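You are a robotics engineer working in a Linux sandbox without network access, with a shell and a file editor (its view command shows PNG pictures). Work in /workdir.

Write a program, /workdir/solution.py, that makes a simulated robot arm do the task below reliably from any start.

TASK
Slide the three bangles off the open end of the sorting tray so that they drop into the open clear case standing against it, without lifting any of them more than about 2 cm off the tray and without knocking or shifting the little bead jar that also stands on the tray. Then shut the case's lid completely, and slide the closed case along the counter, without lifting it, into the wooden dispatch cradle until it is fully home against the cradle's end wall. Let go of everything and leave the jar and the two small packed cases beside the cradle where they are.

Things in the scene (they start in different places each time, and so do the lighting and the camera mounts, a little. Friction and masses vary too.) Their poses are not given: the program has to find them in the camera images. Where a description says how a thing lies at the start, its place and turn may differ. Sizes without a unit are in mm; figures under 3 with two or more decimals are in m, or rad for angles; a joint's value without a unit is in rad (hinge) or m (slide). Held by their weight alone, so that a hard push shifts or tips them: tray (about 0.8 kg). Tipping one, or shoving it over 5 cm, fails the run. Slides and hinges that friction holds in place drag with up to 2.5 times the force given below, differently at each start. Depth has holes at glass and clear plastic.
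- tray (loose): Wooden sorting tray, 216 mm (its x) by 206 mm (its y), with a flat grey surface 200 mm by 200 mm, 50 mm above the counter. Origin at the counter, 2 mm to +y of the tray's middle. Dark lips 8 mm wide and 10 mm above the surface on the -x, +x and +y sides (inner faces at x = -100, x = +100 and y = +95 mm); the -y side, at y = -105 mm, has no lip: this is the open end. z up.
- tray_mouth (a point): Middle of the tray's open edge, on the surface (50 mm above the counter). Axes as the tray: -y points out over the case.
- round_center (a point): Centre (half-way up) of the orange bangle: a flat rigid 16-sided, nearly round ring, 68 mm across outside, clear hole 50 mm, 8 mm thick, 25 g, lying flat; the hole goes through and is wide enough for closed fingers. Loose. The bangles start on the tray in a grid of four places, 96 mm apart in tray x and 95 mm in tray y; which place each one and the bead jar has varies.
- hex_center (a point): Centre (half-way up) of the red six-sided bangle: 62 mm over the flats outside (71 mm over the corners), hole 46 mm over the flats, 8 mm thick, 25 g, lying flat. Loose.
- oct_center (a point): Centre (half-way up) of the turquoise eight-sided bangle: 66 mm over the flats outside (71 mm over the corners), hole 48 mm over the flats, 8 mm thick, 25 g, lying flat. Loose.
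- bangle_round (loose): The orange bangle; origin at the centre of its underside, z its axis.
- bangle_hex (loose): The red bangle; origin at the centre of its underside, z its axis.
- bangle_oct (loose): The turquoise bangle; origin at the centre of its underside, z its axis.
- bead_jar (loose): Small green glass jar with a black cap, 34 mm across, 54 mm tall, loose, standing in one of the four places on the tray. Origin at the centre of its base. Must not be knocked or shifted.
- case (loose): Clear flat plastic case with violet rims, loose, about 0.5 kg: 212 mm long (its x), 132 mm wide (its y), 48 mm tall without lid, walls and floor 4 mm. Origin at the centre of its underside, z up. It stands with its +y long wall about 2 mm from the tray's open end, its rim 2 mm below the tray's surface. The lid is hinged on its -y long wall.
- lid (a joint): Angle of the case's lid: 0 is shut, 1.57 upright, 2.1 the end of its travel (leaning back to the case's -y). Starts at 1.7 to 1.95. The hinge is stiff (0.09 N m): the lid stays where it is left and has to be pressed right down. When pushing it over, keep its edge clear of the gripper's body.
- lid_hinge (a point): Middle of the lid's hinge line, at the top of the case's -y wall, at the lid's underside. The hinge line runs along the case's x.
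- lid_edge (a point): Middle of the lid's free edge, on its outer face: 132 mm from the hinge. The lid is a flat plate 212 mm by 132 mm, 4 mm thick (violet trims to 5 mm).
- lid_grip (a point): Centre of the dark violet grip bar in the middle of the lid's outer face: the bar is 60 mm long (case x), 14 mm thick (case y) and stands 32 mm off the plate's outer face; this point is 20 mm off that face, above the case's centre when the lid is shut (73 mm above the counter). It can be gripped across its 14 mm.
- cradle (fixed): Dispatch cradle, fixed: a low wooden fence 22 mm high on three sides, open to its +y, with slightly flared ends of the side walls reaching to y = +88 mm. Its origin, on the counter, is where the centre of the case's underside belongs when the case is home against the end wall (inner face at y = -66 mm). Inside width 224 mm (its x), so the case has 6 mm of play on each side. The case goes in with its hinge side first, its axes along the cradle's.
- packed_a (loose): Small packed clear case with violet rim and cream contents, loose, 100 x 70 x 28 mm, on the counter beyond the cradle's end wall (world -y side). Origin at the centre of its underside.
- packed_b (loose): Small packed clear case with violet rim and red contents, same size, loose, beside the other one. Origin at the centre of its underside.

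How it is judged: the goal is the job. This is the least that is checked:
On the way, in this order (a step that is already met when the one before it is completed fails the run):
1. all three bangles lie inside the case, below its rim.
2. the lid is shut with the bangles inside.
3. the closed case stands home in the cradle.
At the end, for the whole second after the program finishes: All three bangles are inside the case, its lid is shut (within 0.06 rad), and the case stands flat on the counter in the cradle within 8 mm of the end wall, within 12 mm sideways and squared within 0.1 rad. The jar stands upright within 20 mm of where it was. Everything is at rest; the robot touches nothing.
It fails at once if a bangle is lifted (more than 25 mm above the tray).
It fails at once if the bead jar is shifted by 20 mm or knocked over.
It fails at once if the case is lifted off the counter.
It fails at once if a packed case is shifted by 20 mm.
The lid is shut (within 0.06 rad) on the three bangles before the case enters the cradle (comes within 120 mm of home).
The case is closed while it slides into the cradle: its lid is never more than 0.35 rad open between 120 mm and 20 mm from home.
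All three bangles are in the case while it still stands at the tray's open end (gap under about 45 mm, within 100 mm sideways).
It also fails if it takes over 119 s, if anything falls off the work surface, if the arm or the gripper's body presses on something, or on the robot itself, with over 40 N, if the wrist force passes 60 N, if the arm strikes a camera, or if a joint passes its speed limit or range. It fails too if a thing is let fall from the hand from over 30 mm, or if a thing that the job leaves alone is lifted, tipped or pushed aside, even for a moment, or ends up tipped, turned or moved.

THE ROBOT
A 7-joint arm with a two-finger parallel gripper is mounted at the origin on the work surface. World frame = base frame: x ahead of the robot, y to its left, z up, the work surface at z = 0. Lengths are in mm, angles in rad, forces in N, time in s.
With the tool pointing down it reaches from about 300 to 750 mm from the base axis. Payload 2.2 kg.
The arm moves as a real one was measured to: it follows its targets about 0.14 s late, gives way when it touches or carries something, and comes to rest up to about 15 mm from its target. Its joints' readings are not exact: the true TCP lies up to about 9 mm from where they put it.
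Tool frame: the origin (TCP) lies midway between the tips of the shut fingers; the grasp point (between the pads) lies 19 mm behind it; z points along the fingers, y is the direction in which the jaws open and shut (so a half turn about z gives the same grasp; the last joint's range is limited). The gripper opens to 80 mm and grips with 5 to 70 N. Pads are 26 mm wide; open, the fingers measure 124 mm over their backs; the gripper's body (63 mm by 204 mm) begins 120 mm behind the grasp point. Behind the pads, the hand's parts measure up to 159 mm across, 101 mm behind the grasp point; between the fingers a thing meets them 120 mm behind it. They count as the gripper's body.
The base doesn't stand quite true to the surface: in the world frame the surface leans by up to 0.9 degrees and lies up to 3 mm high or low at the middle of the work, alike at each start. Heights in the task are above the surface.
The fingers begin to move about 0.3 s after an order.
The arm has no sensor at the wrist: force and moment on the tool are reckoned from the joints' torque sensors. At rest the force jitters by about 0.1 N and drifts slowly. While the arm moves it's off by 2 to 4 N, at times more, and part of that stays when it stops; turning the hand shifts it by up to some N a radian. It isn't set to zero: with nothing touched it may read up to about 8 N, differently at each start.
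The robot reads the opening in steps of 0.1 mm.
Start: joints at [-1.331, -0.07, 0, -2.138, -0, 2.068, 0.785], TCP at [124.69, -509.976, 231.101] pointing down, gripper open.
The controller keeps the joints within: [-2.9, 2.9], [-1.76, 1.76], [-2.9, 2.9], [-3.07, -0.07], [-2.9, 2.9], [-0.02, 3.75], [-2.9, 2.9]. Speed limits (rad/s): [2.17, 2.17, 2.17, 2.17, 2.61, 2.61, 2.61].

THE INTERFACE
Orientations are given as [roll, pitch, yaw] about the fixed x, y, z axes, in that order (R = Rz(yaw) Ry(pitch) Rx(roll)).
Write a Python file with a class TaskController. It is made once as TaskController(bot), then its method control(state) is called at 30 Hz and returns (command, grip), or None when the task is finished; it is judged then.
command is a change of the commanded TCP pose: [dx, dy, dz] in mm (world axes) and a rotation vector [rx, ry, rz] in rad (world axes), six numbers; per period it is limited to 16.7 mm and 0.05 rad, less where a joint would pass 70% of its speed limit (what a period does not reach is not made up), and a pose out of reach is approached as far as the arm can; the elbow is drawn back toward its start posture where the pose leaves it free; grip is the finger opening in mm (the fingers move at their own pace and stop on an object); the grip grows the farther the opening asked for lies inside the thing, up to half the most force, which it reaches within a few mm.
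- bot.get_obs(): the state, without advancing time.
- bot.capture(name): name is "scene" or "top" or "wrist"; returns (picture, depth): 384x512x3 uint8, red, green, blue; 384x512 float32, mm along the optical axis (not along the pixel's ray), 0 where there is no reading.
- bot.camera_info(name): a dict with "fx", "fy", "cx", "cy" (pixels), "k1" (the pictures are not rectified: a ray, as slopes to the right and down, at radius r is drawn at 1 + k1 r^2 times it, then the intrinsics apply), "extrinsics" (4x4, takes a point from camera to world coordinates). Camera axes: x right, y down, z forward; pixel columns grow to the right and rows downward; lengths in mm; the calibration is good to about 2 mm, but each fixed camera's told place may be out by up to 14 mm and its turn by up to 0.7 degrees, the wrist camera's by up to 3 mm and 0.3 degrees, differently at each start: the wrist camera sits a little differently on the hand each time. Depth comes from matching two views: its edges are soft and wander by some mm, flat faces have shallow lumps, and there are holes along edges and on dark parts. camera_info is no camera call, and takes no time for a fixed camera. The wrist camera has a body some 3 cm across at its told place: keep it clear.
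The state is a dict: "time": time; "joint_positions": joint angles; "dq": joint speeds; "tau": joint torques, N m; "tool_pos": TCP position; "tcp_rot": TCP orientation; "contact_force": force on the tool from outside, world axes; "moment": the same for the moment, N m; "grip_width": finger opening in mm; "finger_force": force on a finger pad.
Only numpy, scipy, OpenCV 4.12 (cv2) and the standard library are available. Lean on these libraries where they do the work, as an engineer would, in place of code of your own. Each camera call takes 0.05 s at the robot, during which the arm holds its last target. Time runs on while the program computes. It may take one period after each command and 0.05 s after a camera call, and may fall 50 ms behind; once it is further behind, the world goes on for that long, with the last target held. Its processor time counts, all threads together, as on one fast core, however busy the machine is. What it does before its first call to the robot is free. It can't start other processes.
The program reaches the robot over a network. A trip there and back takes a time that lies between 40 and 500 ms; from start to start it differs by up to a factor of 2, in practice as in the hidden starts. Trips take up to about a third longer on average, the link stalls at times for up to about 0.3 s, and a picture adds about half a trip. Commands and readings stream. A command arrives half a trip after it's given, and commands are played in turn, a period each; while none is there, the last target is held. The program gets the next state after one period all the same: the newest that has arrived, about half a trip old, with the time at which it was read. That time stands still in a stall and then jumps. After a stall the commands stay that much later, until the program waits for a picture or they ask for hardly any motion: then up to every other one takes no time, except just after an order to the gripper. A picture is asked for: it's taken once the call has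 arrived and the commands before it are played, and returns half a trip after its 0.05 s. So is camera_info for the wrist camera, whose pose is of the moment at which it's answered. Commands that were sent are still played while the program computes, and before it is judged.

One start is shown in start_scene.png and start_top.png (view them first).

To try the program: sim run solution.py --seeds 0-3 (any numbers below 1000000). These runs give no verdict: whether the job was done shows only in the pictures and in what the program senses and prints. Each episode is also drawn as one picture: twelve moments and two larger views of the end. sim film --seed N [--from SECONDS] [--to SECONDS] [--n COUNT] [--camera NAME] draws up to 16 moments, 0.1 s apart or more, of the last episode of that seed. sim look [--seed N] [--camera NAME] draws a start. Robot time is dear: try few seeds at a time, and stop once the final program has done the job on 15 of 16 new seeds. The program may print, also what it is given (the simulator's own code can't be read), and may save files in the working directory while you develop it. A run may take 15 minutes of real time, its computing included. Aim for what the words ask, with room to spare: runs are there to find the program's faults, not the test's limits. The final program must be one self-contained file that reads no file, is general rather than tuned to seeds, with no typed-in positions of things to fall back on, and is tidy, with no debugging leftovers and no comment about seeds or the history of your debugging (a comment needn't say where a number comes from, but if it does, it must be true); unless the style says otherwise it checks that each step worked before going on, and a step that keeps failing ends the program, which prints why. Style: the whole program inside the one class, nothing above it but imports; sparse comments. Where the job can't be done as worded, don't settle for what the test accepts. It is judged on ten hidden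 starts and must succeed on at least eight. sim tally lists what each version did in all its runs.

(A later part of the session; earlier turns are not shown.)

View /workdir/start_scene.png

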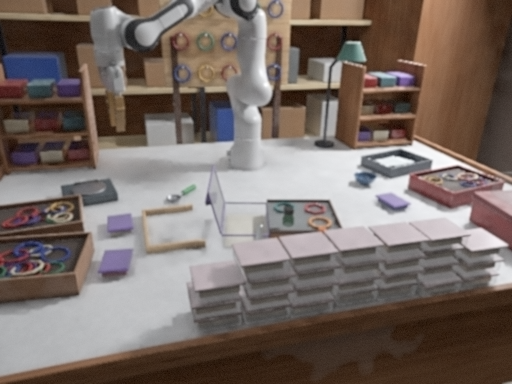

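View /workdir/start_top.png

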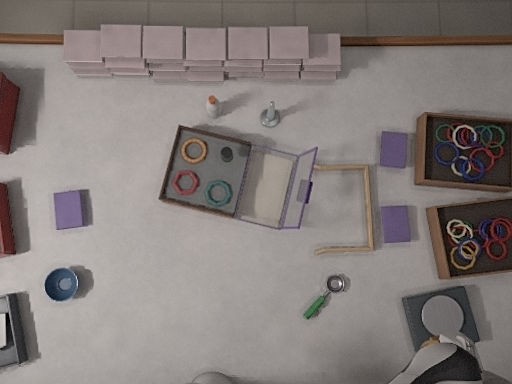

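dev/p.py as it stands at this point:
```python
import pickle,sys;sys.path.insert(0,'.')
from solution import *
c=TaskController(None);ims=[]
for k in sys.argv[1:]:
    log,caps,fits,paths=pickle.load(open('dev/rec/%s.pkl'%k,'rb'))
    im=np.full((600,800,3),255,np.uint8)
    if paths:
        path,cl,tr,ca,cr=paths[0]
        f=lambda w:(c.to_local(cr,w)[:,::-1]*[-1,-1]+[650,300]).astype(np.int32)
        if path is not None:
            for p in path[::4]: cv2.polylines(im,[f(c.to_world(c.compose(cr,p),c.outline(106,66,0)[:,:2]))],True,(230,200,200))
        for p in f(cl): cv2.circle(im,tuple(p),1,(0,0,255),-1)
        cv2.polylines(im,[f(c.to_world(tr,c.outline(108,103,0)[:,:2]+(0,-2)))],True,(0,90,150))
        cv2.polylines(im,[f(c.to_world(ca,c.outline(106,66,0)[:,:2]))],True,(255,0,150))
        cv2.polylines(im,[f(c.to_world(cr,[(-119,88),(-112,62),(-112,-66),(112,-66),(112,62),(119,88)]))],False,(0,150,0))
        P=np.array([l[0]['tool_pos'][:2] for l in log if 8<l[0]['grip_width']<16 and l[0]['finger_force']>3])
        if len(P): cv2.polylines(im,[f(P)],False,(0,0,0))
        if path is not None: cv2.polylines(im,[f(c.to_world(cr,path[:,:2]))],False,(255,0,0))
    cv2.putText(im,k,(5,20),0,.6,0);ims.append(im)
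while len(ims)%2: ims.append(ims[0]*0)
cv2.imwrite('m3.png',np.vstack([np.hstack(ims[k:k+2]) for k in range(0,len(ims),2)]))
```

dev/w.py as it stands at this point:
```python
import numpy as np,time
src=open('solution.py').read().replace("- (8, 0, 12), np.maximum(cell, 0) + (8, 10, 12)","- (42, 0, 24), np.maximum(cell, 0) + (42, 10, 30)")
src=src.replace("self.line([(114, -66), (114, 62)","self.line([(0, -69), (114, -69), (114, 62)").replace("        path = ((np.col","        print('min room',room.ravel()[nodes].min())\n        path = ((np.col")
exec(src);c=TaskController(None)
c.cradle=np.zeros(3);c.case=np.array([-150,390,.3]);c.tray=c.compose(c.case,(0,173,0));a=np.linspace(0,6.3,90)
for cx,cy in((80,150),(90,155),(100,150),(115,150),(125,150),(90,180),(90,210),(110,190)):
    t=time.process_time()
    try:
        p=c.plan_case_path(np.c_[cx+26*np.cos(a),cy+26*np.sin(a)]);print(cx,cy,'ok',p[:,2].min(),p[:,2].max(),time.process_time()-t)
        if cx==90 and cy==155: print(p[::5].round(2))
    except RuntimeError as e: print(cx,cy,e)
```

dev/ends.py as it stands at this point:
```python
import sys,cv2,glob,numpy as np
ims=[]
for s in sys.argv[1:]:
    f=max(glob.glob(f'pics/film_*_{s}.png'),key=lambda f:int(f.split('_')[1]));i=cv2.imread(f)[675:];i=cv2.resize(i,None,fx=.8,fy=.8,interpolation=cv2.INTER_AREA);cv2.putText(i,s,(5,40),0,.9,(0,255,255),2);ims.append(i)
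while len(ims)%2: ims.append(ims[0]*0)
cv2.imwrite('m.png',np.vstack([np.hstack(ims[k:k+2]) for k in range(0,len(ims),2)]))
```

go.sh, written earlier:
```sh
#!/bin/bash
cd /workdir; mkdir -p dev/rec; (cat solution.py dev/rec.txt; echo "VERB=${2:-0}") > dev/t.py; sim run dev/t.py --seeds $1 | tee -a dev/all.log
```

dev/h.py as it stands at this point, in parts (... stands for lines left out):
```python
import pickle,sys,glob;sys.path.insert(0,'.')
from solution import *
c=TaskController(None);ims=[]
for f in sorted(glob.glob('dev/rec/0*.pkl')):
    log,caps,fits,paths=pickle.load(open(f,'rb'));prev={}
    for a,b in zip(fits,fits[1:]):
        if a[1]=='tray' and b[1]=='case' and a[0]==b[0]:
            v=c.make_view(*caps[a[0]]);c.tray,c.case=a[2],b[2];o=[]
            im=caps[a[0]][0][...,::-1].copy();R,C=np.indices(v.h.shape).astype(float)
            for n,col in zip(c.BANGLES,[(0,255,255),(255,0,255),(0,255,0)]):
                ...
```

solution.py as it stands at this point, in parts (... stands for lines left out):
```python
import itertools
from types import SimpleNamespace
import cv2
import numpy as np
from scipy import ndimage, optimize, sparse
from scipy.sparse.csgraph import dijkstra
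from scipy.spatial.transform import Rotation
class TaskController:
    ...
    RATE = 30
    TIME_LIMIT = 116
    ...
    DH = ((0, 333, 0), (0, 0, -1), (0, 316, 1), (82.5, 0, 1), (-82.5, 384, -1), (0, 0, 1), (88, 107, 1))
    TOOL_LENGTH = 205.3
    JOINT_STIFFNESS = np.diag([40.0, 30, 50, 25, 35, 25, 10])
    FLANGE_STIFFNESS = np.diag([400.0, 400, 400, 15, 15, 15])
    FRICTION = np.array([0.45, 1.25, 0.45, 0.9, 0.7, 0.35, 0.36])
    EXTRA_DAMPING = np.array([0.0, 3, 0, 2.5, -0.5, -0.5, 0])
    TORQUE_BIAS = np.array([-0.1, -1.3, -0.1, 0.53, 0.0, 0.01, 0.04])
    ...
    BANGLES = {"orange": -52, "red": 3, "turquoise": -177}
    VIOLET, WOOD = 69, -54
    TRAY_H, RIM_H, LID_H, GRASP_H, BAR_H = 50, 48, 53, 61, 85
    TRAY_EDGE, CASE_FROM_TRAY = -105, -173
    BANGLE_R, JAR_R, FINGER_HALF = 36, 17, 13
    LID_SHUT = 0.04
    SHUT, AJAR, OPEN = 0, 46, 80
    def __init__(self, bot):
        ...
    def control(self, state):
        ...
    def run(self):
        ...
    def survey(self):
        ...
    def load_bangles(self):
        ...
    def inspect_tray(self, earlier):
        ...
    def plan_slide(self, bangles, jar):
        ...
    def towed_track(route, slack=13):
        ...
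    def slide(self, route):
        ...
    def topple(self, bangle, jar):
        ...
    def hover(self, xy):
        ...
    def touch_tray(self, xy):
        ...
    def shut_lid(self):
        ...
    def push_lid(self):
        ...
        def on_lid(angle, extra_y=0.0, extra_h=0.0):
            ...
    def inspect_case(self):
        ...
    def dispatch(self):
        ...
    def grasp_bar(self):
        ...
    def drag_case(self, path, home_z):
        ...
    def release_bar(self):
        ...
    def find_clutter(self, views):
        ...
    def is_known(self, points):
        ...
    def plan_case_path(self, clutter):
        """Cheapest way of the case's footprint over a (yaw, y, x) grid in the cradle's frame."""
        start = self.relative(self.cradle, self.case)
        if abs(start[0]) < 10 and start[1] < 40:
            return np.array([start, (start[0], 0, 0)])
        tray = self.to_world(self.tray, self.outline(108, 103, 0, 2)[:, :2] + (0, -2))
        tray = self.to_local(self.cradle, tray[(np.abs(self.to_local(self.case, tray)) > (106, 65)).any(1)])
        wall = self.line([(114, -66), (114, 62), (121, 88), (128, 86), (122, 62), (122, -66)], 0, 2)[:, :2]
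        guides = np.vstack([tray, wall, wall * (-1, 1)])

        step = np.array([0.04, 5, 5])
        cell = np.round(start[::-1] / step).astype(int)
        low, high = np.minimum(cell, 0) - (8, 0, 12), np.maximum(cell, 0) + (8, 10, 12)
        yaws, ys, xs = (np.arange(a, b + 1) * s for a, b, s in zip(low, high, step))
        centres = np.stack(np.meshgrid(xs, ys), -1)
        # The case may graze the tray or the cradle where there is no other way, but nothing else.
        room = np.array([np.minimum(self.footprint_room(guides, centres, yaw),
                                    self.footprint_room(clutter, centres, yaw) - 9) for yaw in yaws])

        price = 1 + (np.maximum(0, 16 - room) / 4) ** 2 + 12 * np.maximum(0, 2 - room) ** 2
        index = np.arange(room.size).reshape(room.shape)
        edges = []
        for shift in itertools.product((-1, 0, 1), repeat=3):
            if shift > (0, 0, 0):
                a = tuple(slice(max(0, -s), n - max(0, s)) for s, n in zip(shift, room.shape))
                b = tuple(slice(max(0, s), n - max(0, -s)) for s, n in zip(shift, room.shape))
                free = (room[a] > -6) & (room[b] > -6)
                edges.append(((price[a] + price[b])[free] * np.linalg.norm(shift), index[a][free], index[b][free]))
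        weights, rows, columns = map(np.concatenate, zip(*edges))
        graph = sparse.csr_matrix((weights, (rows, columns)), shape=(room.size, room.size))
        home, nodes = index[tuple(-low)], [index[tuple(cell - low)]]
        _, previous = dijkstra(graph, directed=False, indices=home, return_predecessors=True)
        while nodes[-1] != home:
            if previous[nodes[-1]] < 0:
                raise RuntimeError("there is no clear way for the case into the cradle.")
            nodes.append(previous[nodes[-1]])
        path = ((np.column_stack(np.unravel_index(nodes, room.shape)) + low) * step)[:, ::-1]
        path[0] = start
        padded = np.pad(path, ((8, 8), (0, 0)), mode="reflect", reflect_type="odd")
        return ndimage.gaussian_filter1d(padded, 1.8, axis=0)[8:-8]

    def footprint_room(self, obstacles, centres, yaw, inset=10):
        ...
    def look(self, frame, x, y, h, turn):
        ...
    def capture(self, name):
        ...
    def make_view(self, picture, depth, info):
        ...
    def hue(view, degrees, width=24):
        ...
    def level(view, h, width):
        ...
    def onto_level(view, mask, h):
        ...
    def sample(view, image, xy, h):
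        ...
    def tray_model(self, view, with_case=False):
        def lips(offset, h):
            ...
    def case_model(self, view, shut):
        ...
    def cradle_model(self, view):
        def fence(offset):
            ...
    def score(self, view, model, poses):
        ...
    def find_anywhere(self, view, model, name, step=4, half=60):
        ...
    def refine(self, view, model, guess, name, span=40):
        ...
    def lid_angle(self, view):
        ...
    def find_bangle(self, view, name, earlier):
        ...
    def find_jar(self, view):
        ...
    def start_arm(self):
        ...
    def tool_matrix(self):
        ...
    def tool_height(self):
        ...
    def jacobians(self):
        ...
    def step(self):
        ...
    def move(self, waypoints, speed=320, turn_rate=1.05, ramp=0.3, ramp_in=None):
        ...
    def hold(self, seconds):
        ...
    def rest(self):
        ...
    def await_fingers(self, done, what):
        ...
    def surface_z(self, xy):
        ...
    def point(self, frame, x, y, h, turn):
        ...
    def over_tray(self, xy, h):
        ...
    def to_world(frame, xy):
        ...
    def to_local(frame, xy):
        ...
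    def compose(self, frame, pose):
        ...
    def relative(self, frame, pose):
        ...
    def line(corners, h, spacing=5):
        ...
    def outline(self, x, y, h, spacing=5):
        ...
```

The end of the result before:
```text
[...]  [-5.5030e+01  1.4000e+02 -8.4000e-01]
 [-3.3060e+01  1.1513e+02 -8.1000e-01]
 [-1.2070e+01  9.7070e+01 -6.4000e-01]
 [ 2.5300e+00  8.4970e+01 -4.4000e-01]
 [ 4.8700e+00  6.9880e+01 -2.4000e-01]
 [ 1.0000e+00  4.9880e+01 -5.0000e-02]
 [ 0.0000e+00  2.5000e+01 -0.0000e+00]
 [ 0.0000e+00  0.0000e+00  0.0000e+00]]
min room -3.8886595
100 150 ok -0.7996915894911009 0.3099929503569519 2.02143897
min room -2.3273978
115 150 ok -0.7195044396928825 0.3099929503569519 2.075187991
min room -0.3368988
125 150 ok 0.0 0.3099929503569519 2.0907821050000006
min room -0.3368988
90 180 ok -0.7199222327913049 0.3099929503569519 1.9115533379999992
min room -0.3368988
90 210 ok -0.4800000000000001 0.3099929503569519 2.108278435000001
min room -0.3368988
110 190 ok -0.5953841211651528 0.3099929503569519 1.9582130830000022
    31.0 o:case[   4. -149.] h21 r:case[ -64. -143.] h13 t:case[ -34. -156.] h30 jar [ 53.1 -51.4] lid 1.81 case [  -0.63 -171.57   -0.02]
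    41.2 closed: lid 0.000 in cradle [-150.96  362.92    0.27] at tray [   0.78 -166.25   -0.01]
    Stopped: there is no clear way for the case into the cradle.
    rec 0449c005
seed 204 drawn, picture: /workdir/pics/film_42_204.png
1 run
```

```bash
cd /workdir && cp solution.py dev/v1.py && python3 - <<'E'
s=open('solution.py').read()
def rep(a,b):
    global s
    assert s.count(a)==1,a
    s=s.replace(a,b)
rep('''        wall = self.line([(114, -66), (114, 62), (121, 88), (128, 86), (122, 62), (122, -66)], 0, 2)[:, :2]
''','''        wall = self.line([(0, -72), (114, -72), (114, 62), (121, 88), (128, 86), (122, 62), (122, -72)], 0, 2)[:, :2]
''')
rep("np.minimum(cell, 0) - (8, 0, 12), np.maximum(cell, 0) + (8, 10, 12)","np.minimum(cell, 0) - (27, 0, 22), np.maximum(cell, 0) + (27, 10, 22)")
open('solution.py','w').write(s)
E
cat > dev/x.py <<'E'
import pickle,sys,glob,time;sys.path.insert(0,'.')
from solution import *
c=TaskController(None)
def gap(path,pts):
    if not len(pts): return 999
    g=[]
    for p in path:
        d=np.abs(c.to_local(p,pts))-(106,66);g.append((np.linalg.norm(np.maximum(d,0),axis=1)+np.minimum(d.max(1),0)).min())
    return min(g)
w=c.line([(112,-66),(112,62),(119,88),(128,86)],0,1)[:,:2];w=np.vstack([w,w*(-1,1)])
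for f in sorted(glob.glob('dev/rec/0*.pkl')):
    log,caps,fits,paths=pickle.load(open(f,'rb'))
    if not paths: continue
    old,cl,c.tray,c.case,c.cradle=paths[0];t=time.process_time();L=c.to_local(c.cradle,cl)
    try: p=c.plan_case_path(L)
    except RuntimeError as e: print(f[8:16],e);continue
    tr=c.to_local(c.cradle,c.to_world(c.tray,c.outline(108,103,0,2)[:,:2]+(0,-2)))
    print(f[8:16],'t %.1f yaw %.2f %.2f start %.2f clutter %.1f wall %.1f tray %.1f n %d (%s)'%(time.process_time()-t,p[:,2].min(),p[:,2].max(),p[0,2],gap(p,L),gap(p,w),gap(p[4:],tr),len(p),None if old is None else len(old)))
    if f[8:16]=='0449c005': pickle.dump((log,caps,fits,[[p,cl,c.tray,c.case,c.cradle]]),open('dev/rec/x204.pkl','wb'))
E
python3 dev/x.py; python3 dev/p.py x204
```

View /workdir/m3.png

```text
03d84601 t 0.8 yaw 0.00 0.57 start 0.57 clutter 40.6 wall 6.0 tray 15.0 n 65 (65)
040fa9cd t 0.6 yaw -0.50 0.00 start -0.50 clutter 60.9 wall 6.0 tray 16.3 n 46 (46)
04220855 t 0.5 yaw -0.37 0.00 start -0.37 clutter 66.0 wall 5.6 tray 14.5 n 43 (42)
0435ef8c there is no clear way for the case into the cradle.
043d9ff2 t 0.7 yaw -0.22 0.00 start -0.22 clutter 60.5 wall 6.0 tray 15.9 n 52 (52)
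04463958 t 0.6 yaw 0.00 0.09 start 0.09 clutter 63.8 wall 6.0 tray 13.4 n 61 (61)
0449c005 t 1.0 yaw -0.80 0.28 start 0.28 clutter 8.0 wall -4.8 tray 15.8 n 78 (None)
045e0860 there is no clear way for the case into the cradle.
0465cea3 t 0.7 yaw -0.49 0.00 start -0.49 clutter 51.8 wall 6.0 tray 12.8 n 52 (52)
046db7cf t 0.7 yaw -0.05 0.00 start -0.05 clutter 63.8 wall 6.0 tray 19.1 n 56 (56)
0474dd15 t 0.7 yaw 0.00 0.35 start 0.35 clutter 41.1 wall 6.0 tray 17.3 n 54 (54)
047e3eb0 t 0.7 yaw -0.01 0.00 start -0.01 clutter 56.5 wall 6.0 tray 18.2 n 58 (58)
048aef58 t 0.8 yaw 0.00 0.29 start 0.26 clutter 32.7 wall 6.0 tray 15.1 n 65 (65)
048ee240 t 0.6 yaw -0.14 0.00 start -0.14 clutter 116.9 wall 6.0 tray 18.2 n 53 (53)
04906e4b there is no clear way for the case into the cradle.
049be9d3 t 1.0 yaw 0.00 0.46 start 0.46 clutter 66.8 wall 6.0 tray 14.0 n 73 (73)
049f5b96 t 0.6 yaw 0.00 0.13 start 0.13 clutter 51.3 wall 6.0 tray 13.5 n 57 (57)
```

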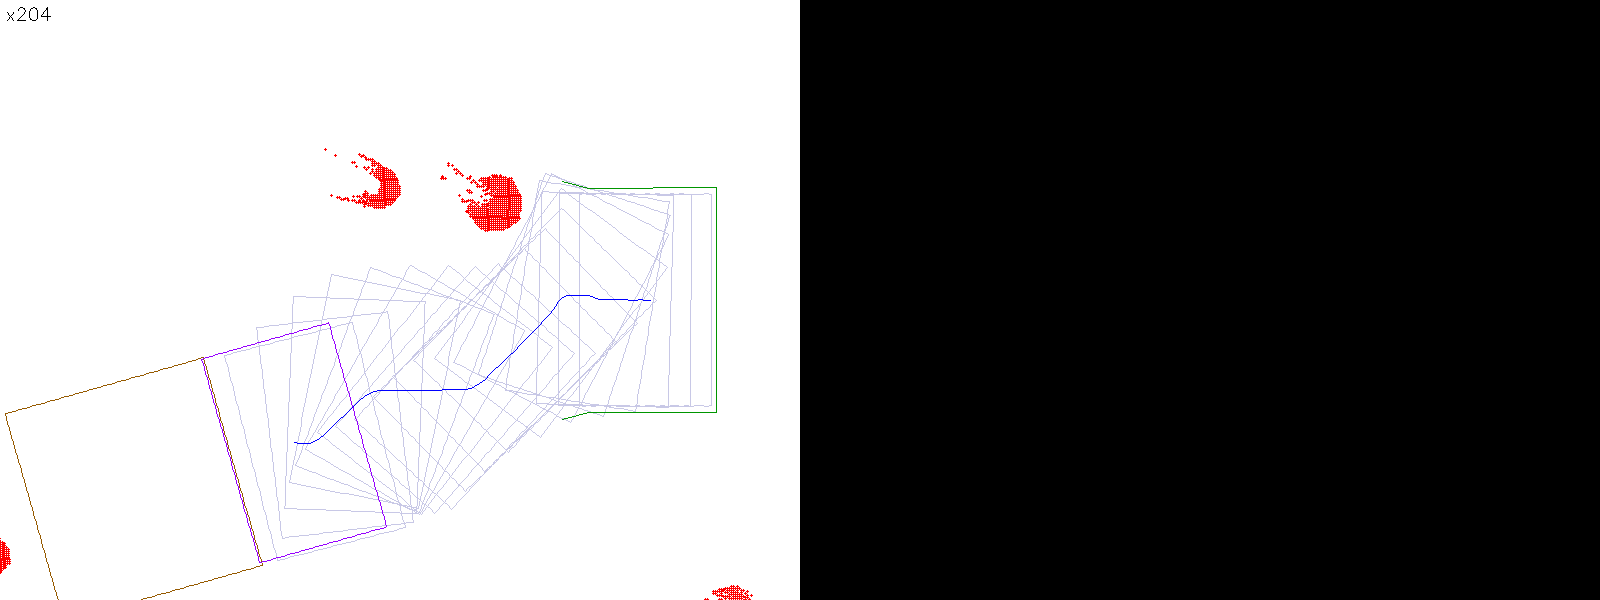

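```bash
cd /workdir && python3 - <<'E'
s=open('solution.py').read()
def rep(a,b):
    global s
    assert s.count(a)==1,a
    s=s.replace(a,b)
rep('''        index = np.arange(room.size).reshape(room.shape)
''','''        passable = room > -3.5
        passable[tuple(slice(c - 1, c + 2) for c in cell - low)] = True
        index = np.arange(room.size).reshape(room.shape)
''')
rep("free = (room[a] > -6) & (room[b] > -6)","free = passable[a] & passable[b]")
rep("(27, 0, 22), np","(27, 0, 22), np")
open('solution.py','w').write(s)
E
python3 dev/x.py | cut -c1-100; dev/go.sh 204 | tail -8
cat > dev/y.py <<'E'
import pickle,sys;sys.path.insert(0,'.')
from solution import *
c=TaskController(None);log,caps,fits,paths=pickle.load(open('dev/rec/0449c005.pkl','rb'));cr=paths[0][4];ims=[]
g=np.moveaxis(np.mgrid[170:-10:-.25,260:40:-.25],0,-1)
for i in (6,len(caps)-1):
    v=c.make_view(*caps[i]);ims.append(np.dstack([c.sample(v,caps[i][0][...,k].astype(float),c.to_world(cr,g),10) for k in (2,1,0)]))
cv2.imwrite('m.png',np.hstack(ims))
E
python3 dev/y.py; python3 dev/p.py 0449c005
```

View /workdir/m.png

```text
03d84601 t 0.9 yaw 0.00 0.57 start 0.57 clutter 40.6 wall 6.0 tray 15.0 n 65 (65)
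040fa9cd t 0.6 yaw -0.50 0.00 start -0.50 clutter 60.9 wall 6.0 tray 16.3 n 46 (46)
04220855 t 0.5 yaw -0.37 0.00 start -0.37 clutter 66.0 wall 5.6 tray 14.5 n 43 (42)
0435ef8c there is no clear way for the case into the cradle.
043d9ff2 t 0.6 yaw -0.22 0.00 start -0.22 clutter 60.5 wall 6.0 tray 15.9 n 52 (52)
04463958 t 0.6 yaw 0.00 0.09 start 0.09 clutter 63.8 wall 6.0 tray 13.4 n 61 (61)
0449c005 t 1.0 yaw -0.80 0.28 start 0.28 clutter 8.0 wall -4.8 tray 15.8 n 78 (None)
045e0860 there is no clear way for the case into the cradle.
0465cea3 t 0.7 yaw -0.49 0.00 start -0.49 clutter 51.8 wall 6.0 tray 12.8 n 52 (52)
046db7cf t 0.7 yaw -0.05 0.00 start -0.05 clutter 63.8 wall 6.0 tray 19.1 n 56 (56)
0474dd15 t 0.7 yaw 0.00 0.35 start 0.35 clutter 41.1 wall 6.0 tray 17.3 n 54 (54)
047e3eb0 t 0.6 yaw -0.01 0.00 start -0.01 clutter 56.5 wall 6.0 tray 18.2 n 58 (58)
048aef58 t 0.9 yaw 0.00 0.29 start 0.26 clutter 32.7 wall 6.0 tray 15.1 n 65 (65)
048ee240 t 0.7 yaw -0.14 0.00 start -0.14 clutter 116.9 wall 6.0 tray 18.2 n 53 (53)
04906e4b there is no clear way for the case into the cradle.
049be9d3 t 1.1 yaw 0.00 0.46 start 0.46 clutter 66.8 wall 6.0 tray 14.0 n 73 (73)
049f5b96 t 0.7 yaw 0.00 0.13 start 0.13 clutter 51.3 wall 6.0 tray 13.5 n 57 (57)
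    57.8 dragged Fxy max 15.1 Fz -3.6..2.2 end [ 2.58 88.7 ]
    62.2 closed: lid 0.012 in cradle [  0.24 105.24  -0.42] at tray [  70.46 -449.15   -0.7 ]
    71.3 dragged Fxy max 7.1 Fz -1.9..0.7 end [ 0.59 -3.19]
    75.3 closed: lid 0.006 in cradle [ 0.74 -2.26 -0.  ] at tray [  41.58 -552.7    -0.28]
    Done: the shut case is home in the cradle.
    rec 0449c005
seed 204 drawn, picture: /workdir/pics/film_43_204.png
1 run
[ WARN:0@1.011] global loadsave.cpp:1063 imwrite_ Unsupported depth image for selected encoder is fallbacked to CV_8U.
```

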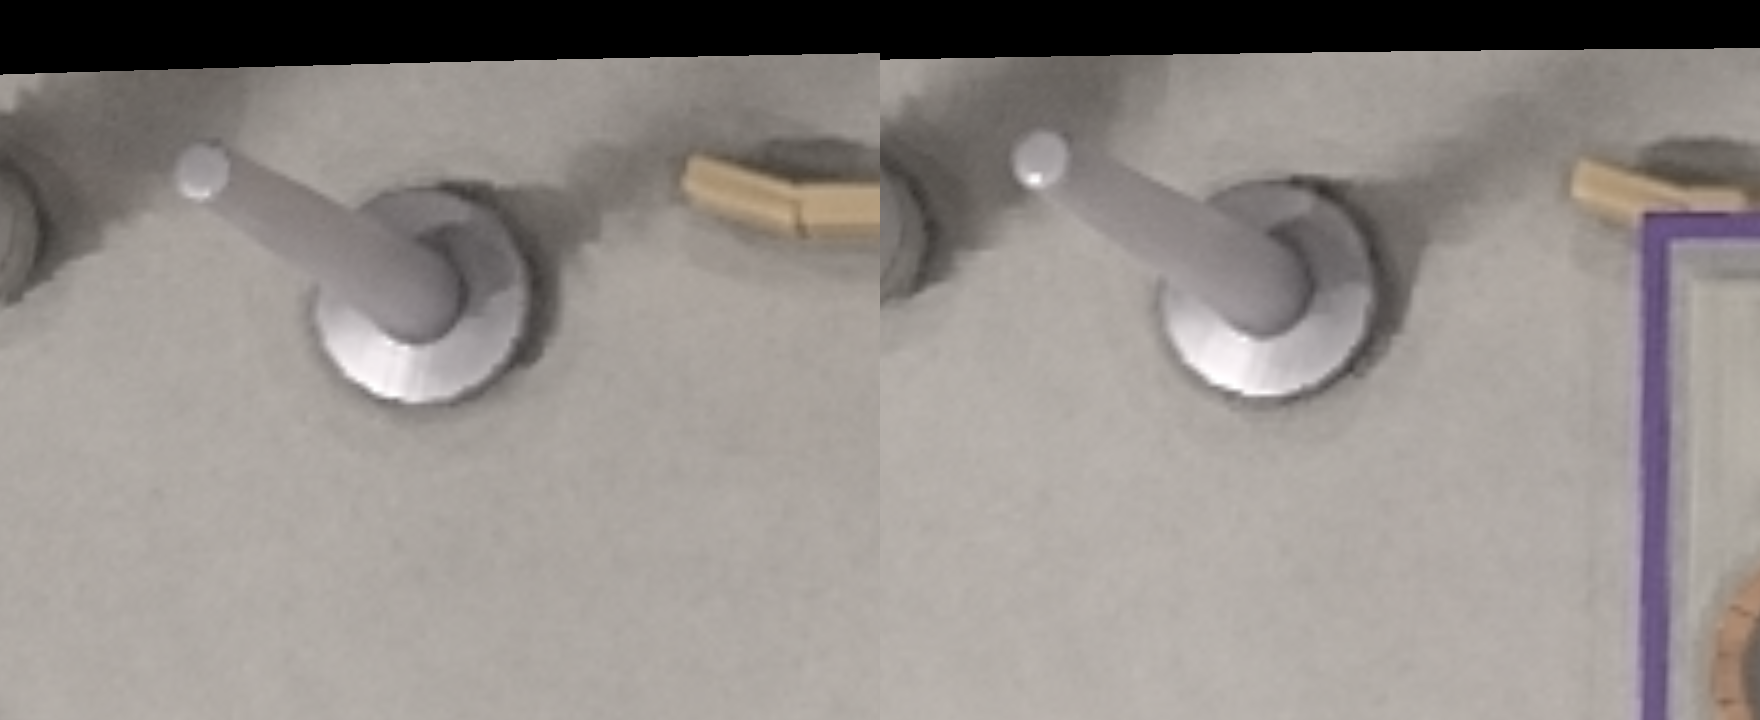

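```bash
cd /workdir && python3 - <<'E'
s=open('solution.py').read()
i=s.index("        # The case may graze");j=s.index("        index = np.arange(room.size)")
s=s[:i]+'''        play, berth = (np.array([self.footprint_room(points, centres, yaw) for yaw in yaws])
                       for points in (guides, clutter))
        # Grazing the tray or the cradle can throw the case aside, so it is allowed only well clear of the clutter.
        passable = (play > -3.5) & (berth > np.where(play < 3, 30, 9))
        passable[tuple(slice(c - 1, c + 2) for c in cell - low)] = True

        room = np.minimum(play, berth - 9)
        price = 1 + (np.maximum(0, 16 - room) / 4) ** 2 + 12 * np.maximum(0, 2 - room) ** 2
'''+s[j:]
open('solution.py','w').write(s)
E
python3 dev/x.py | cut -c1-100; cat > dev/w.py <<'E'
import sys;sys.path.insert(0,'.')
exec(open('dev/x.py').read().split("for f in sorted")[0])
c.cradle=np.zeros(3);c.case=np.array([-150,390,.3]);c.tray=c.compose(c.case,(0,173,0));a=np.linspace(0,6.3,90)
for cx,cy in((100,150),(120,150),(135,150),(142,150),(150,130),(90,190),(90,220),(120,200),(-160,130)):
    L=np.c_[cx+26*np.cos(a),cy+26*np.sin(a)]
    try: p=c.plan_case_path(L);print(cx,cy,'yaw %.2f clutter %.1f wall %.1f'%(p[:,2].min(),gap(p,L),gap(p,w)))
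    except RuntimeError as e: print(cx,cy,e)
print(len(c.plan_case_path(np.zeros((0,2)))))
E
python3 dev/w.py; sed -n '/def plan_case_path/,/# ---- vision/p' solution.py
```

```text
03d84601 t 0.8 yaw 0.00 0.57 start 0.57 clutter 40.6 wall 6.0 tray 15.0 n 65 (65)
040fa9cd t 0.6 yaw -0.50 0.00 start -0.50 clutter 60.9 wall 6.0 tray 16.3 n 46 (46)
04220855 t 0.5 yaw -0.37 0.00 start -0.37 clutter 66.0 wall 5.6 tray 14.5 n 43 (42)
0435ef8c there is no clear way for the case into the cradle.
043d9ff2 t 0.6 yaw -0.22 0.00 start -0.22 clutter 60.5 wall 6.0 tray 15.9 n 52 (52)
04463958 t 0.6 yaw 0.00 0.09 start 0.09 clutter 63.8 wall 6.0 tray 13.4 n 61 (61)
0449c005 there is no clear way for the case into the cradle.
045e0860 there is no clear way for the case into the cradle.
0465cea3 t 0.6 yaw -0.49 0.00 start -0.49 clutter 51.8 wall 6.0 tray 12.8 n 52 (52)
046db7cf t 0.6 yaw -0.05 0.00 start -0.05 clutter 63.8 wall 6.0 tray 19.1 n 56 (56)
0474dd15 t 0.7 yaw 0.00 0.35 start 0.35 clutter 41.1 wall 6.0 tray 17.3 n 54 (54)
047e3eb0 t 0.6 yaw -0.01 0.00 start -0.01 clutter 56.5 wall 6.0 tray 18.2 n 58 (58)
048aef58 t 0.8 yaw 0.00 0.29 start 0.26 clutter 32.7 wall 6.0 tray 15.1 n 65 (65)
048ee240 t 0.7 yaw -0.14 0.00 start -0.14 clutter 116.9 wall 6.0 tray 18.2 n 53 (53)
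04906e4b there is no clear way for the case into the cradle.
049be9d3 t 1.0 yaw 0.00 0.46 start 0.46 clutter 66.8 wall 6.0 tray 14.0 n 73 (73)
049f5b96 t 0.7 yaw 0.00 0.13 start 0.13 clutter 51.3 wall 6.0 tray 13.5 n 57 (57)
100 150 there is no clear way for the case into the cradle.
120 150 there is no clear way for the case into the cradle.
135 150 yaw 0.00 clutter 13.8 wall 1.4
142 150 yaw 0.00 clutter 15.2 wall 3.2
150 130 yaw -0.08 clutter 18.0 wall 6.0
90 190 yaw -0.72 clutter 15.1 wall 1.1
90 220 yaw -0.40 clutter 21.4 wall 4.6
120 200 yaw -0.44 clutter 19.7 wall 3.8
-160 130 yaw 0.00 clutter 28.0 wall 6.0
79
    def plan_case_path(self, clutter):
        """Cheapest way of the case's footprint over a (yaw, y, x) grid in the cradle's frame."""
        start = self.relative(self.cradle, self.case)
        if abs(start[0]) < 10 and start[1] < 40:
            return np.array([start, (start[0], 0, 0)])
        tray = self.to_world(self.tray, self.outline(108, 103, 0, 2)[:, :2] + (0, -2))
        tray = self.to_local(self.cradle, tray[(np.abs(self.to_local(self.case, tray)) > (106, 65)).any(1)])
        wall = self.line([(0, -72), (114, -72), (114, 62), (121, 88), (128, 86), (122, 62), (122, -72)], 0, 2)[:, :2]
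        guides = np.vstack([tray, wall, wall * (-1, 1)])

        step = np.array([0.04, 5, 5])
        cell = np.round(start[::-1] / step).astype(int)
        low, high = np.minimum(cell, 0) - (27, 0, 22), np.maximum(cell, 0) + (27, 10, 22)
        yaws, ys, xs = (np.arange(a, b + 1) * s for a, b, s in zip(low, high, step))
        centres = np.stack(np.meshgrid(xs, ys), -1)
        play, berth = (np.array([self.footprint_room(points, centres, yaw) for yaw in yaws])
                       for points in (guides, clutter))
        # Grazing the tray or the cradle can throw the case aside, so it is allowed only well clear of the clutter.
        passable = (play > -3.5) & (berth > np.where(play < 3, 30, 9))
        passable[tuple(slice(c - 1, c + 2) for c in cell - low)] = True

        room = np.minimum(play, berth - 9)
        price = 1 + (np.maximum(0, 16 - room) / 4) ** 2 + 12 * np.maximum(0, 2 - room) ** 2
        index = np.arange(room.size).reshape(room.shape)
        edges = []
        for shift in itertools.product((-1, 0, 1), repeat=3):
            if shift > (0, 0, 0):
                a = tuple(slice(max(0, -s), n - max(0, s)) for s, n in zip(shift, room.shape))
                b = tuple(slice(max(0, s), n - max(0, -s)) for s, n in zip(shift, room.shape))
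                free = passable[a] & passable[b]
                edges.append(((price[a] + price[b])[free] * np.linalg.norm(shift), index[a][free], index[b][free]))
        weights, rows, columns = map(np.concatenate, zip(*edges))
        graph = sparse.csr_matrix((weights, (rows, columns)), shape=(room.size, room.size))
        home, nodes = index[tuple(-low)], [index[tuple(cell - low)]]
        _, previous = dijkstra(graph, directed=False, indices=home, return_predecessors=True)
        while nodes[-1] != home:
            if previous[nodes[-1]] < 0:
                raise RuntimeError("there is no clear way for the case into the cradle.")
            nodes.append(previous[nodes[-1]])
        path = ((np.column_stack(np.unravel_index(nodes, room.shape)) + low) * step)[:, ::-1]
        path[0] = start
        padded = np.pad(path, ((8, 8), (0, 0)), mode="reflect", reflect_type="odd")
        return ndimage.gaussian_filter1d(padded, 1.8, axis=0)[8:-8]

    def footprint_room(self, obstacles, centres, yaw, inset=10):
        """Gap between the case's footprint, at each centre, and the obstacles; negative where they overlap."""
        centres, obstacles = (self.to_local((0, 0, yaw), p) for p in (centres, obstacles))
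        corner = centres.min((0, 1)) - 135
        size = (centres.max((0, 1)) + 135 - corner).astype(int)
        cells = np.round(obstacles - corner).astype(int)
        cells = cells[((cells >= 0) & (cells < size)).all(1)]
        free = np.ones(size, np.uint8)
        free[tuple(cells.T)] = 0
        free = cv2.erode(free, np.ones((213 - 2 * inset, 133 - 2 * inset), np.uint8))
        gap = cv2.distanceTransform(free, cv2.DIST_C, 3)
        return ndimage.map_coordinates(gap, np.moveaxis(centres - corner, -1, 0), order=1) - inset

    # ---- vision ----
```

```bash
cd /workdir && sim run solution.py --seeds 300-307 | tee dev/final2.log | grep -v drawn; python3 dev/ends.py $(seq 300 307)
```

View /workdir/m.png

```text
seed 300: ran (61.62 s, 3.91 s of it while the program computed)
  peaks (forces smoothed over 0.04 s; joint_speed as a share of its limit): {'wrist_N': 10.18, 'joint_speed': 0.41}
  printed:
    Done: the shut case is home in the cradle.
seed 301: ran (62.77 s, 3.77 s of it while the program computed)
  peaks (forces smoothed over 0.04 s; joint_speed as a share of its limit): {'wrist_N': 9.75, 'joint_speed': 0.45}
  printed:
    Done: the shut case is home in the cradle.
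seed 302: ran (61.53 s, 4.01 s of it while the program computed)
  peaks (forces smoothed over 0.04 s; joint_speed as a share of its limit): {'wrist_N': 13.26, 'joint_speed': 0.44}
  printed:
    Done: the shut case is home in the cradle.
seed 303: ran (59.81 s, 3.82 s of it while the program computed)
  peaks (forces smoothed over 0.04 s; joint_speed as a share of its limit): {'wrist_N': 10.63, 'joint_speed': 0.49}
  printed:
    Done: the shut case is home in the cradle.
seed 304: ran (65.59 s, 4.51 s of it while the program computed)
  peaks (forces smoothed over 0.04 s; joint_speed as a share of its limit): {'wrist_N': 9.3, 'joint_speed': 0.4}
  printed:
    Done: the shut case is home in the cradle.
seed 305: ran (62.98 s, 4.18 s of it while the program computed)
  peaks (forces smoothed over 0.04 s; joint_speed as a share of its limit): {'wrist_N': 11.18, 'joint_speed': 0.44}
  printed:
    Done: the shut case is home in the cradle.
seed 306: ran (63.27 s, 4.41 s of it while the program computed)
  peaks (forces smoothed over 0.04 s; joint_speed as a share of its limit): {'wrist_N': 11.11, 'joint_speed': 0.39}
  printed:
    Done: the shut case is home in the cradle.
seed 307: ran (43.18 s, 3.37 s of it while the program computed)
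  peaks (forces smoothed over 0.04 s; joint_speed as a share of its limit): {'wrist_N': 10.41, 'joint_speed': 0.42}
  printed:
    Stopped: something that must be left alone lies in the cradle.
8 run
```

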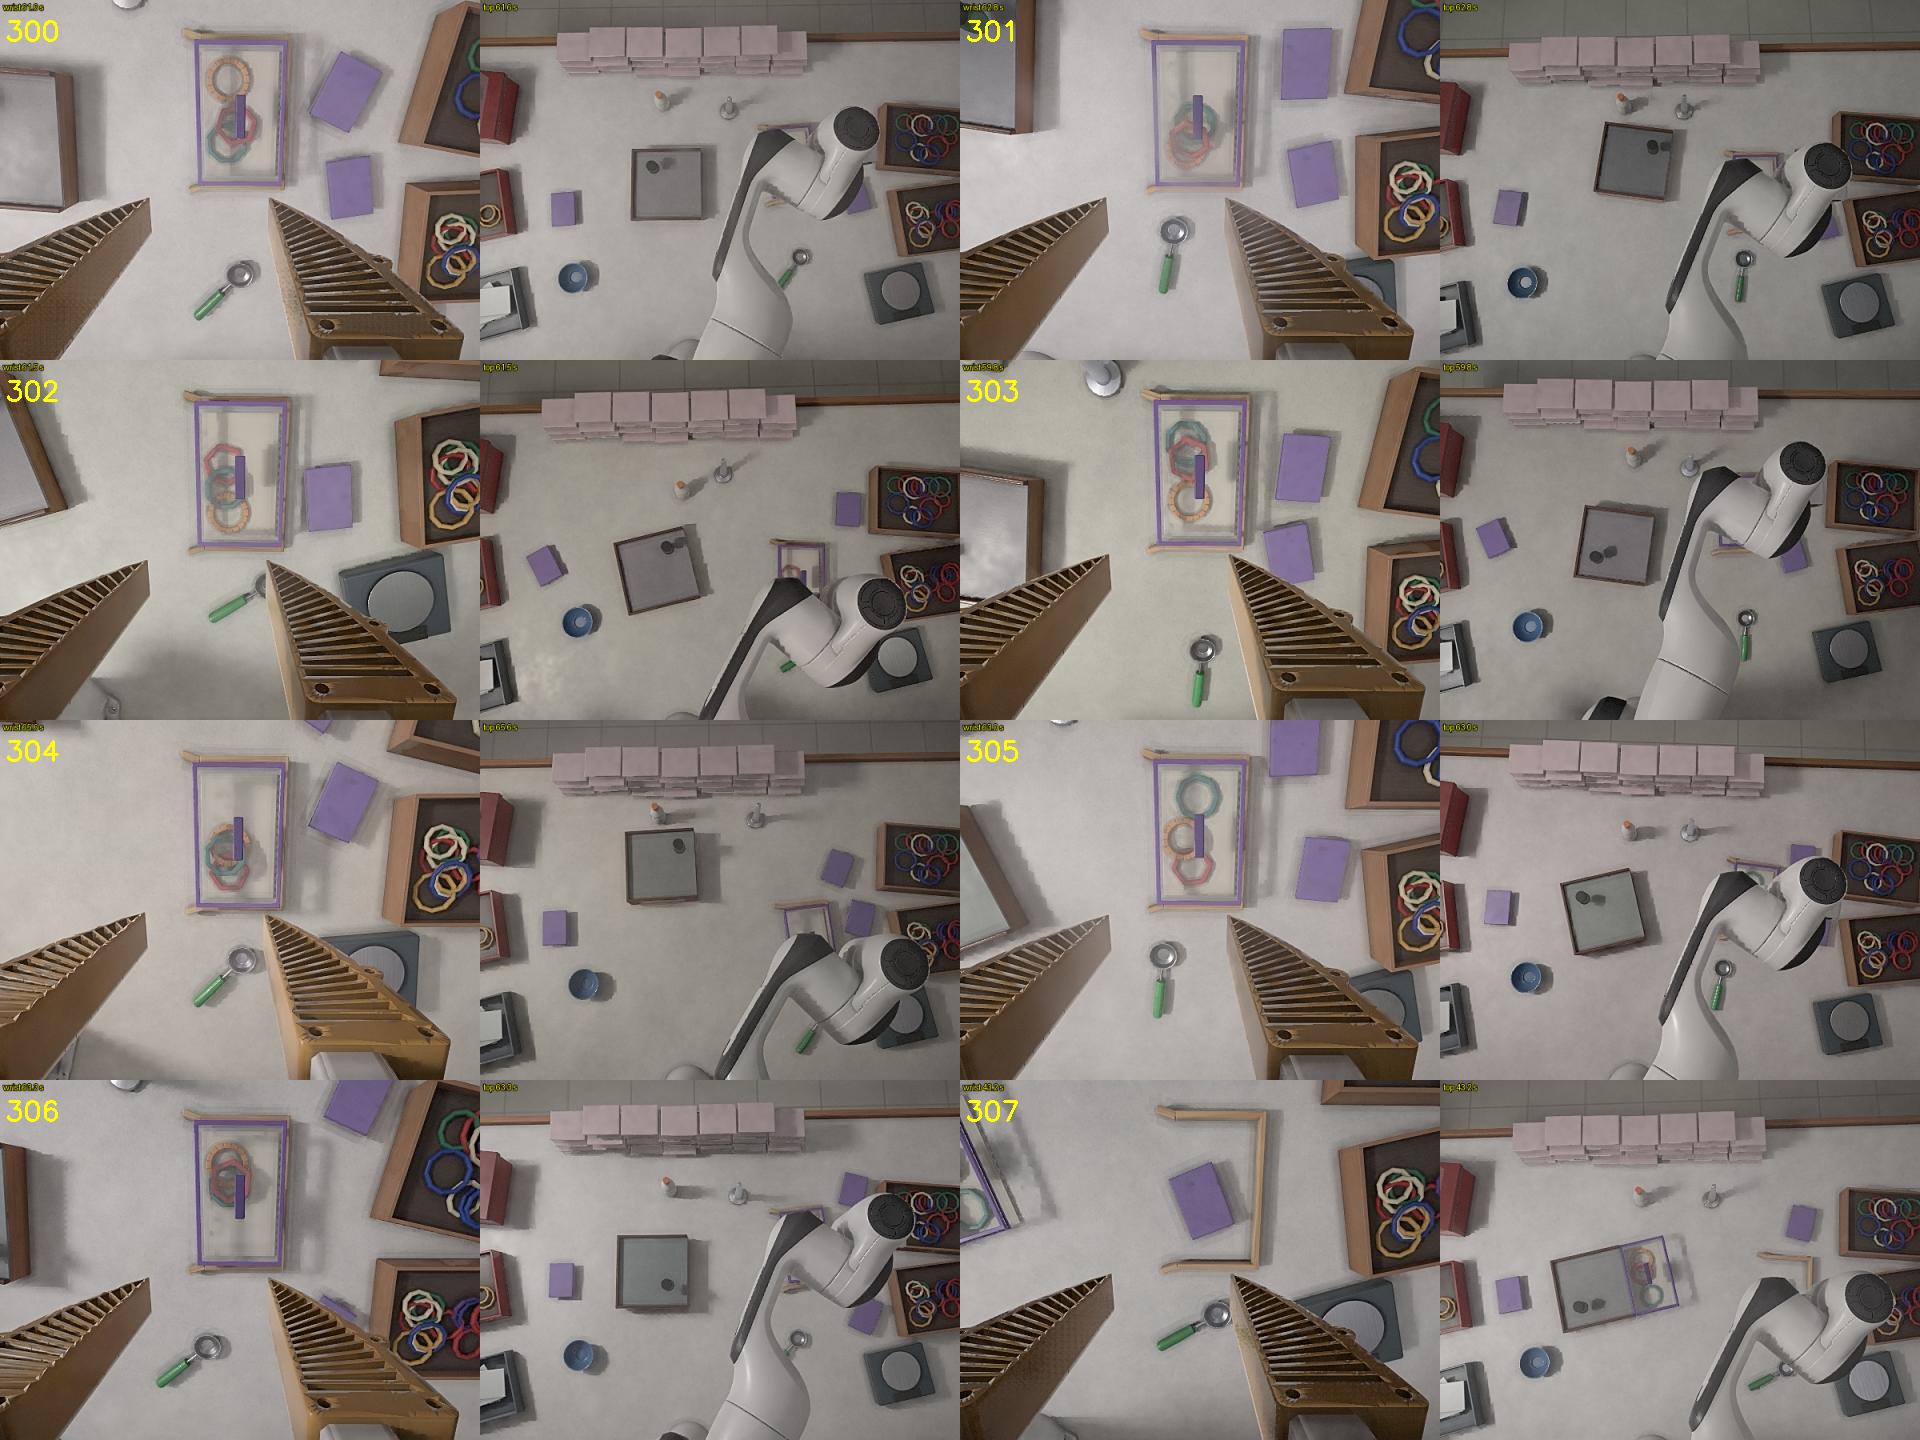

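```bash
cd /workdir && sim run solution.py --seeds 308-315 | tee -a dev/final2.log | grep -v drawn; python3 dev/ends.py $(seq 308 315); sim tally solution.py; awk 'length>120' solution.py; grep -n "print\|open(" solution.py
```

View /workdir/m.png

```text
seed 308: ran (58.9 s, 3.83 s of it while the program computed)
  peaks (forces smoothed over 0.04 s; joint_speed as a share of its limit): {'wrist_N': 9.23, 'joint_speed': 0.48}
  printed:
    Done: the shut case is home in the cradle.
seed 309: ran (63.98 s, 3.89 s of it while the program computed)
  peaks (forces smoothed over 0.04 s; joint_speed as a share of its limit): {'wrist_N': 12.78, 'joint_speed': 0.38}
  printed:
    Done: the shut case is home in the cradle.
seed 310: ran (69.43 s, 4.95 s of it while the program computed)
  peaks (forces smoothed over 0.04 s; joint_speed as a share of its limit): {'wrist_N': 10.63, 'joint_speed': 0.43}
  printed:
    Done: the shut case is home in the cradle.
seed 311: ran (57.97 s, 3.94 s of it while the program computed)
  peaks (forces smoothed over 0.04 s; joint_speed as a share of its limit): {'wrist_N': 10.89, 'joint_speed': 0.45}
  printed:
    Done: the shut case is home in the cradle.
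seed 312: ran (45.08 s, 3.81 s of it while the program computed)
  peaks (forces smoothed over 0.04 s; joint_speed as a share of its limit): {'wrist_N': 8.97, 'joint_speed': 0.47}
  printed:
    Stopped: something that must be left alone lies in the cradle.
seed 313: ran (59.31 s, 4.09 s of it while the program computed)
  peaks (forces smoothed over 0.04 s; joint_speed as a share of its limit): {'wrist_N': 8.48, 'joint_speed': 0.4}
  printed:
    Done: the shut case is home in the cradle.
seed 314: ran (44.46 s, 3.26 s of it while the program computed)
  peaks (forces smoothed over 0.04 s; joint_speed as a share of its limit): {'wrist_N': 10.42, 'joint_speed': 0.39}
  printed:
    Stopped: something that must be left alone lies in the cradle.
seed 315: ran (61.98 s, 4.21 s of it while the program computed)
  peaks (forces smoothed over 0.04 s; joint_speed as a share of its limit): {'wrist_N': 9.63, 'joint_speed': 0.39}
  printed:
    Done: the shut case is home in the cradle.
8 run
version 1, dev/probe.py: 2 runs, on seeds 1-2; peak wrist force 2 N, highest fall 0 mm, largest shift of a thing to be left alone 0 mm
version 2, dev/t.py: 1 runs, on seeds 1; peak wrist force 2 N, highest fall 0 mm, largest shift of a thing to be left alone 0 mm
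version 3, dev/t.py: 1 runs, on seeds 1; peak wrist force 15 N, highest fall 11 mm, largest shift of a thing to be left alone 1 mm
version 4, dev/t.py: 2 runs, on seeds 1-2; peak wrist force 15 N, highest fall 10 mm, largest shift of a thing to be left alone 1 mm
version 5, dev/t.py: 5 runs, on seeds 0-1,20,27-28; peak wrist force 10 N, highest fall 11 mm, largest shift of a thing to be left alone 0 mm
version 6, dev/tf.py: 2 runs, on seeds 11,13; peak wrist force 19 N, highest fall 9 mm, largest shift of a thing to be left alone 1 mm
version 7, dev/tf.py: 2 runs, on seeds 6-7; peak wrist force 10 N, highest fall 10 mm, largest shift of a thing to be left alone 0 mm
version 8, dev/t.py: 8 runs, on seeds 100-107; peak wrist force 13 N, highest fall 10 mm, largest shift of a thing to be left alone 3 mm
version 9, dev/t.py: 3 runs, on seeds 106-107,204; peak wrist force 12 N, highest fall 9 mm, largest shift of a thing to be left alone 0 mm
version 10, solution.py: 16 runs, on seeds 200-215; peak wrist force 13 N, highest fall 12 mm, largest shift of a thing to be left alone 1 mm
version 11, dev/t.py: 1 runs, on seeds 204; peak wrist force 17 N, highest fall 9 mm, largest shift of a thing to be left alone 11 mm
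version 12, solution.py as it stands: 16 runs, on seeds 300-315; peak wrist force 13 N, highest fall 14 mm, largest shift of a thing to be left alone 2 mm
49:            print("Stopped: out of time.")
61:            print("Done: the shut case is home in the cradle.")
63:            print("Stopped:", error)
319:        """Cheapest way of the case's footprint over a (yaw, y, x) grid in the cradle's frame."""
333:        play, berth = (np.array([self.footprint_room(points, centres, yaw) for yaw in yaws])
362:    def footprint_room(self, obstacles, centres, yaw, inset=10):
363:        """Gap between the case's footprint, at each centre, and the obstacles; negative where they overlap."""
```

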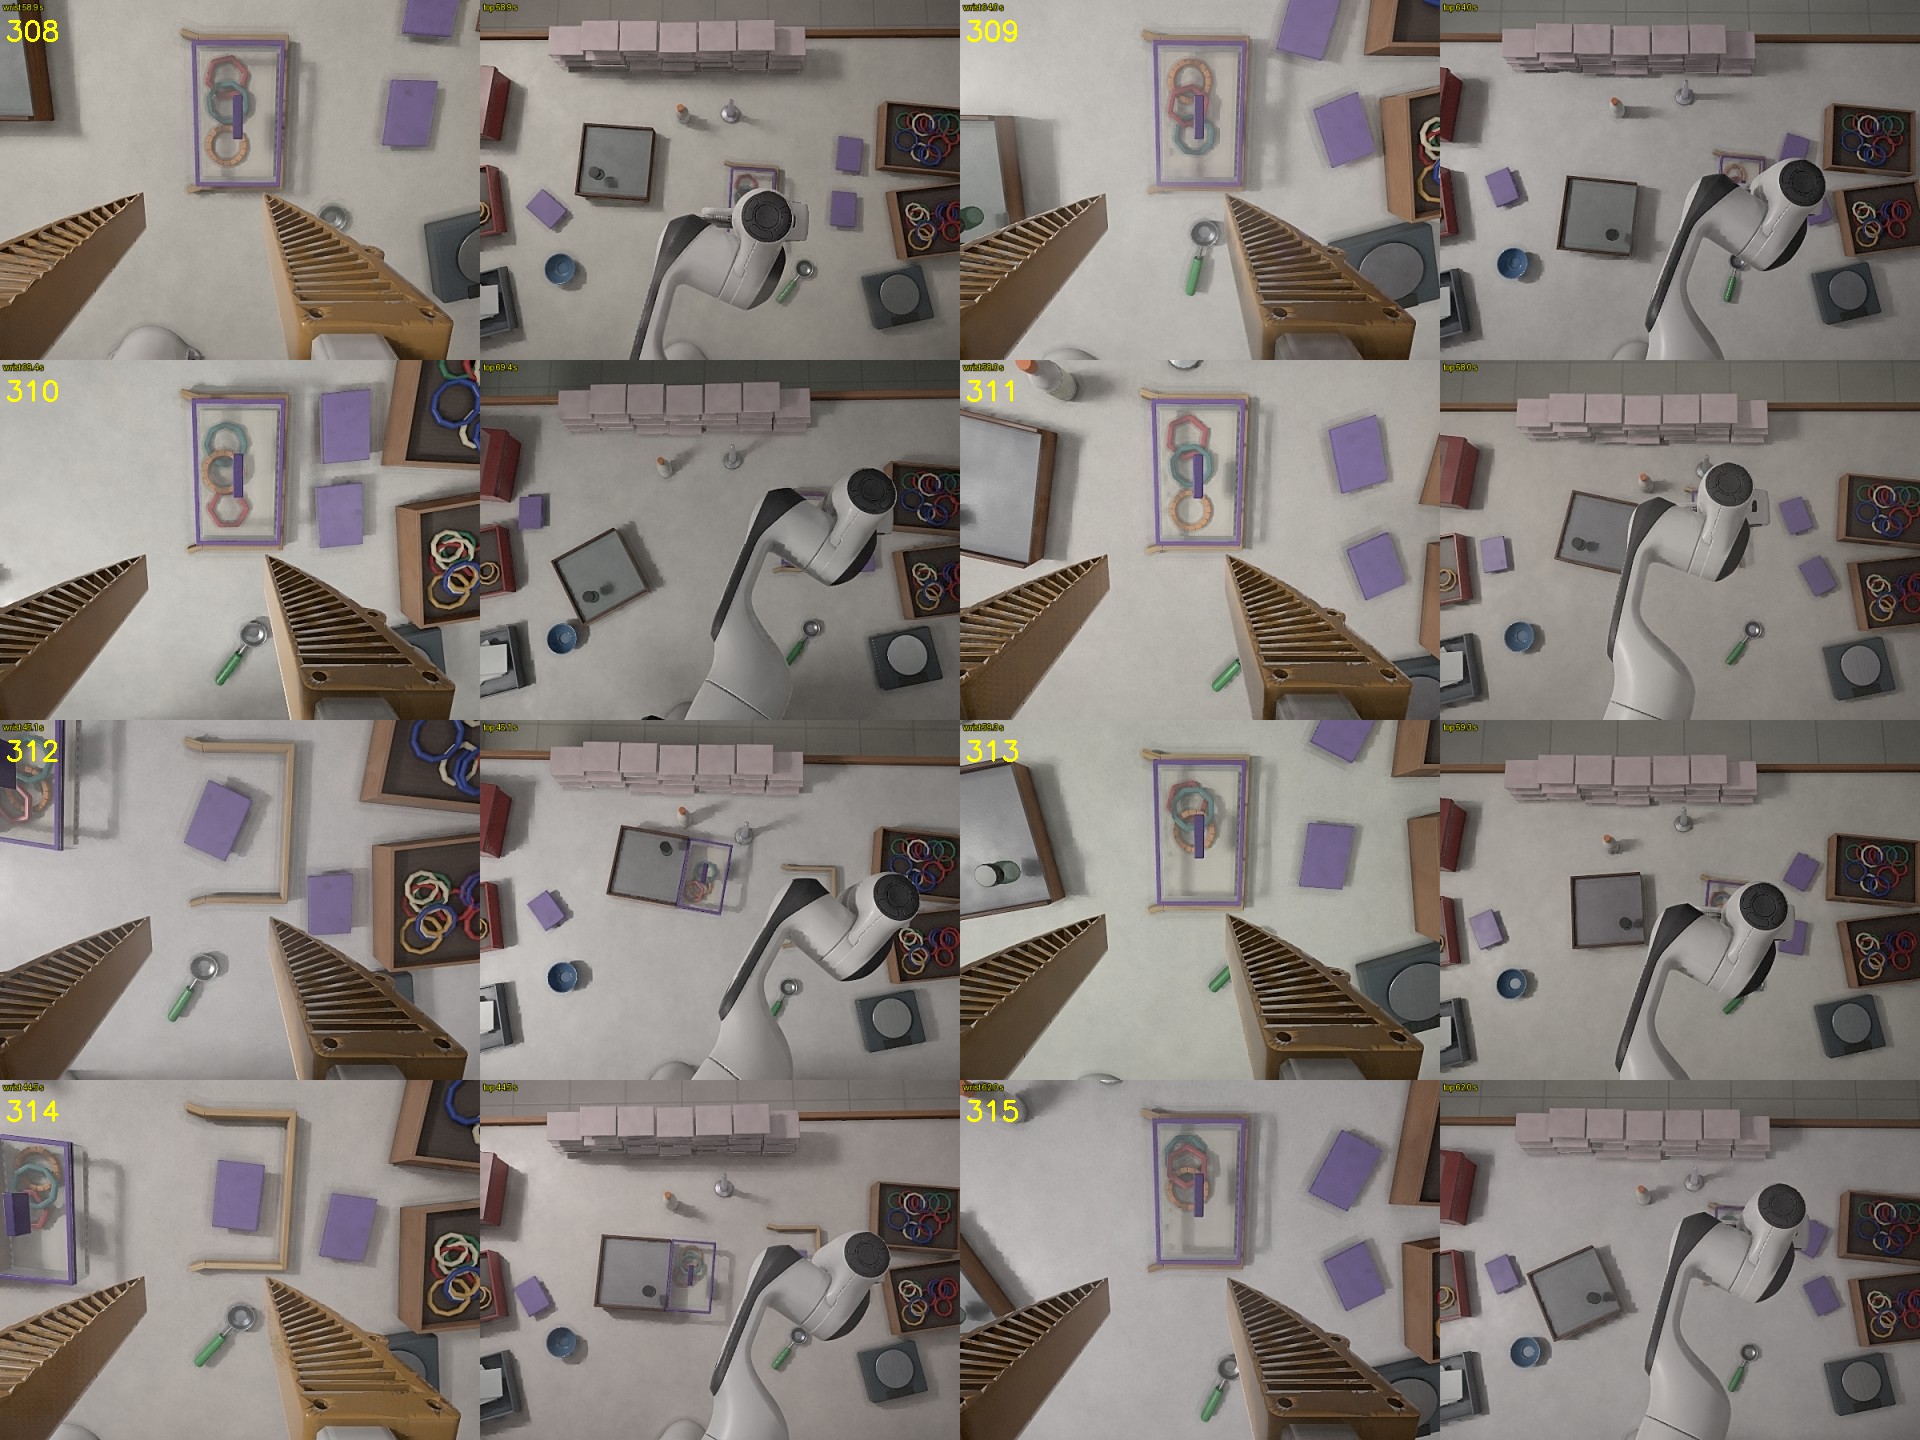

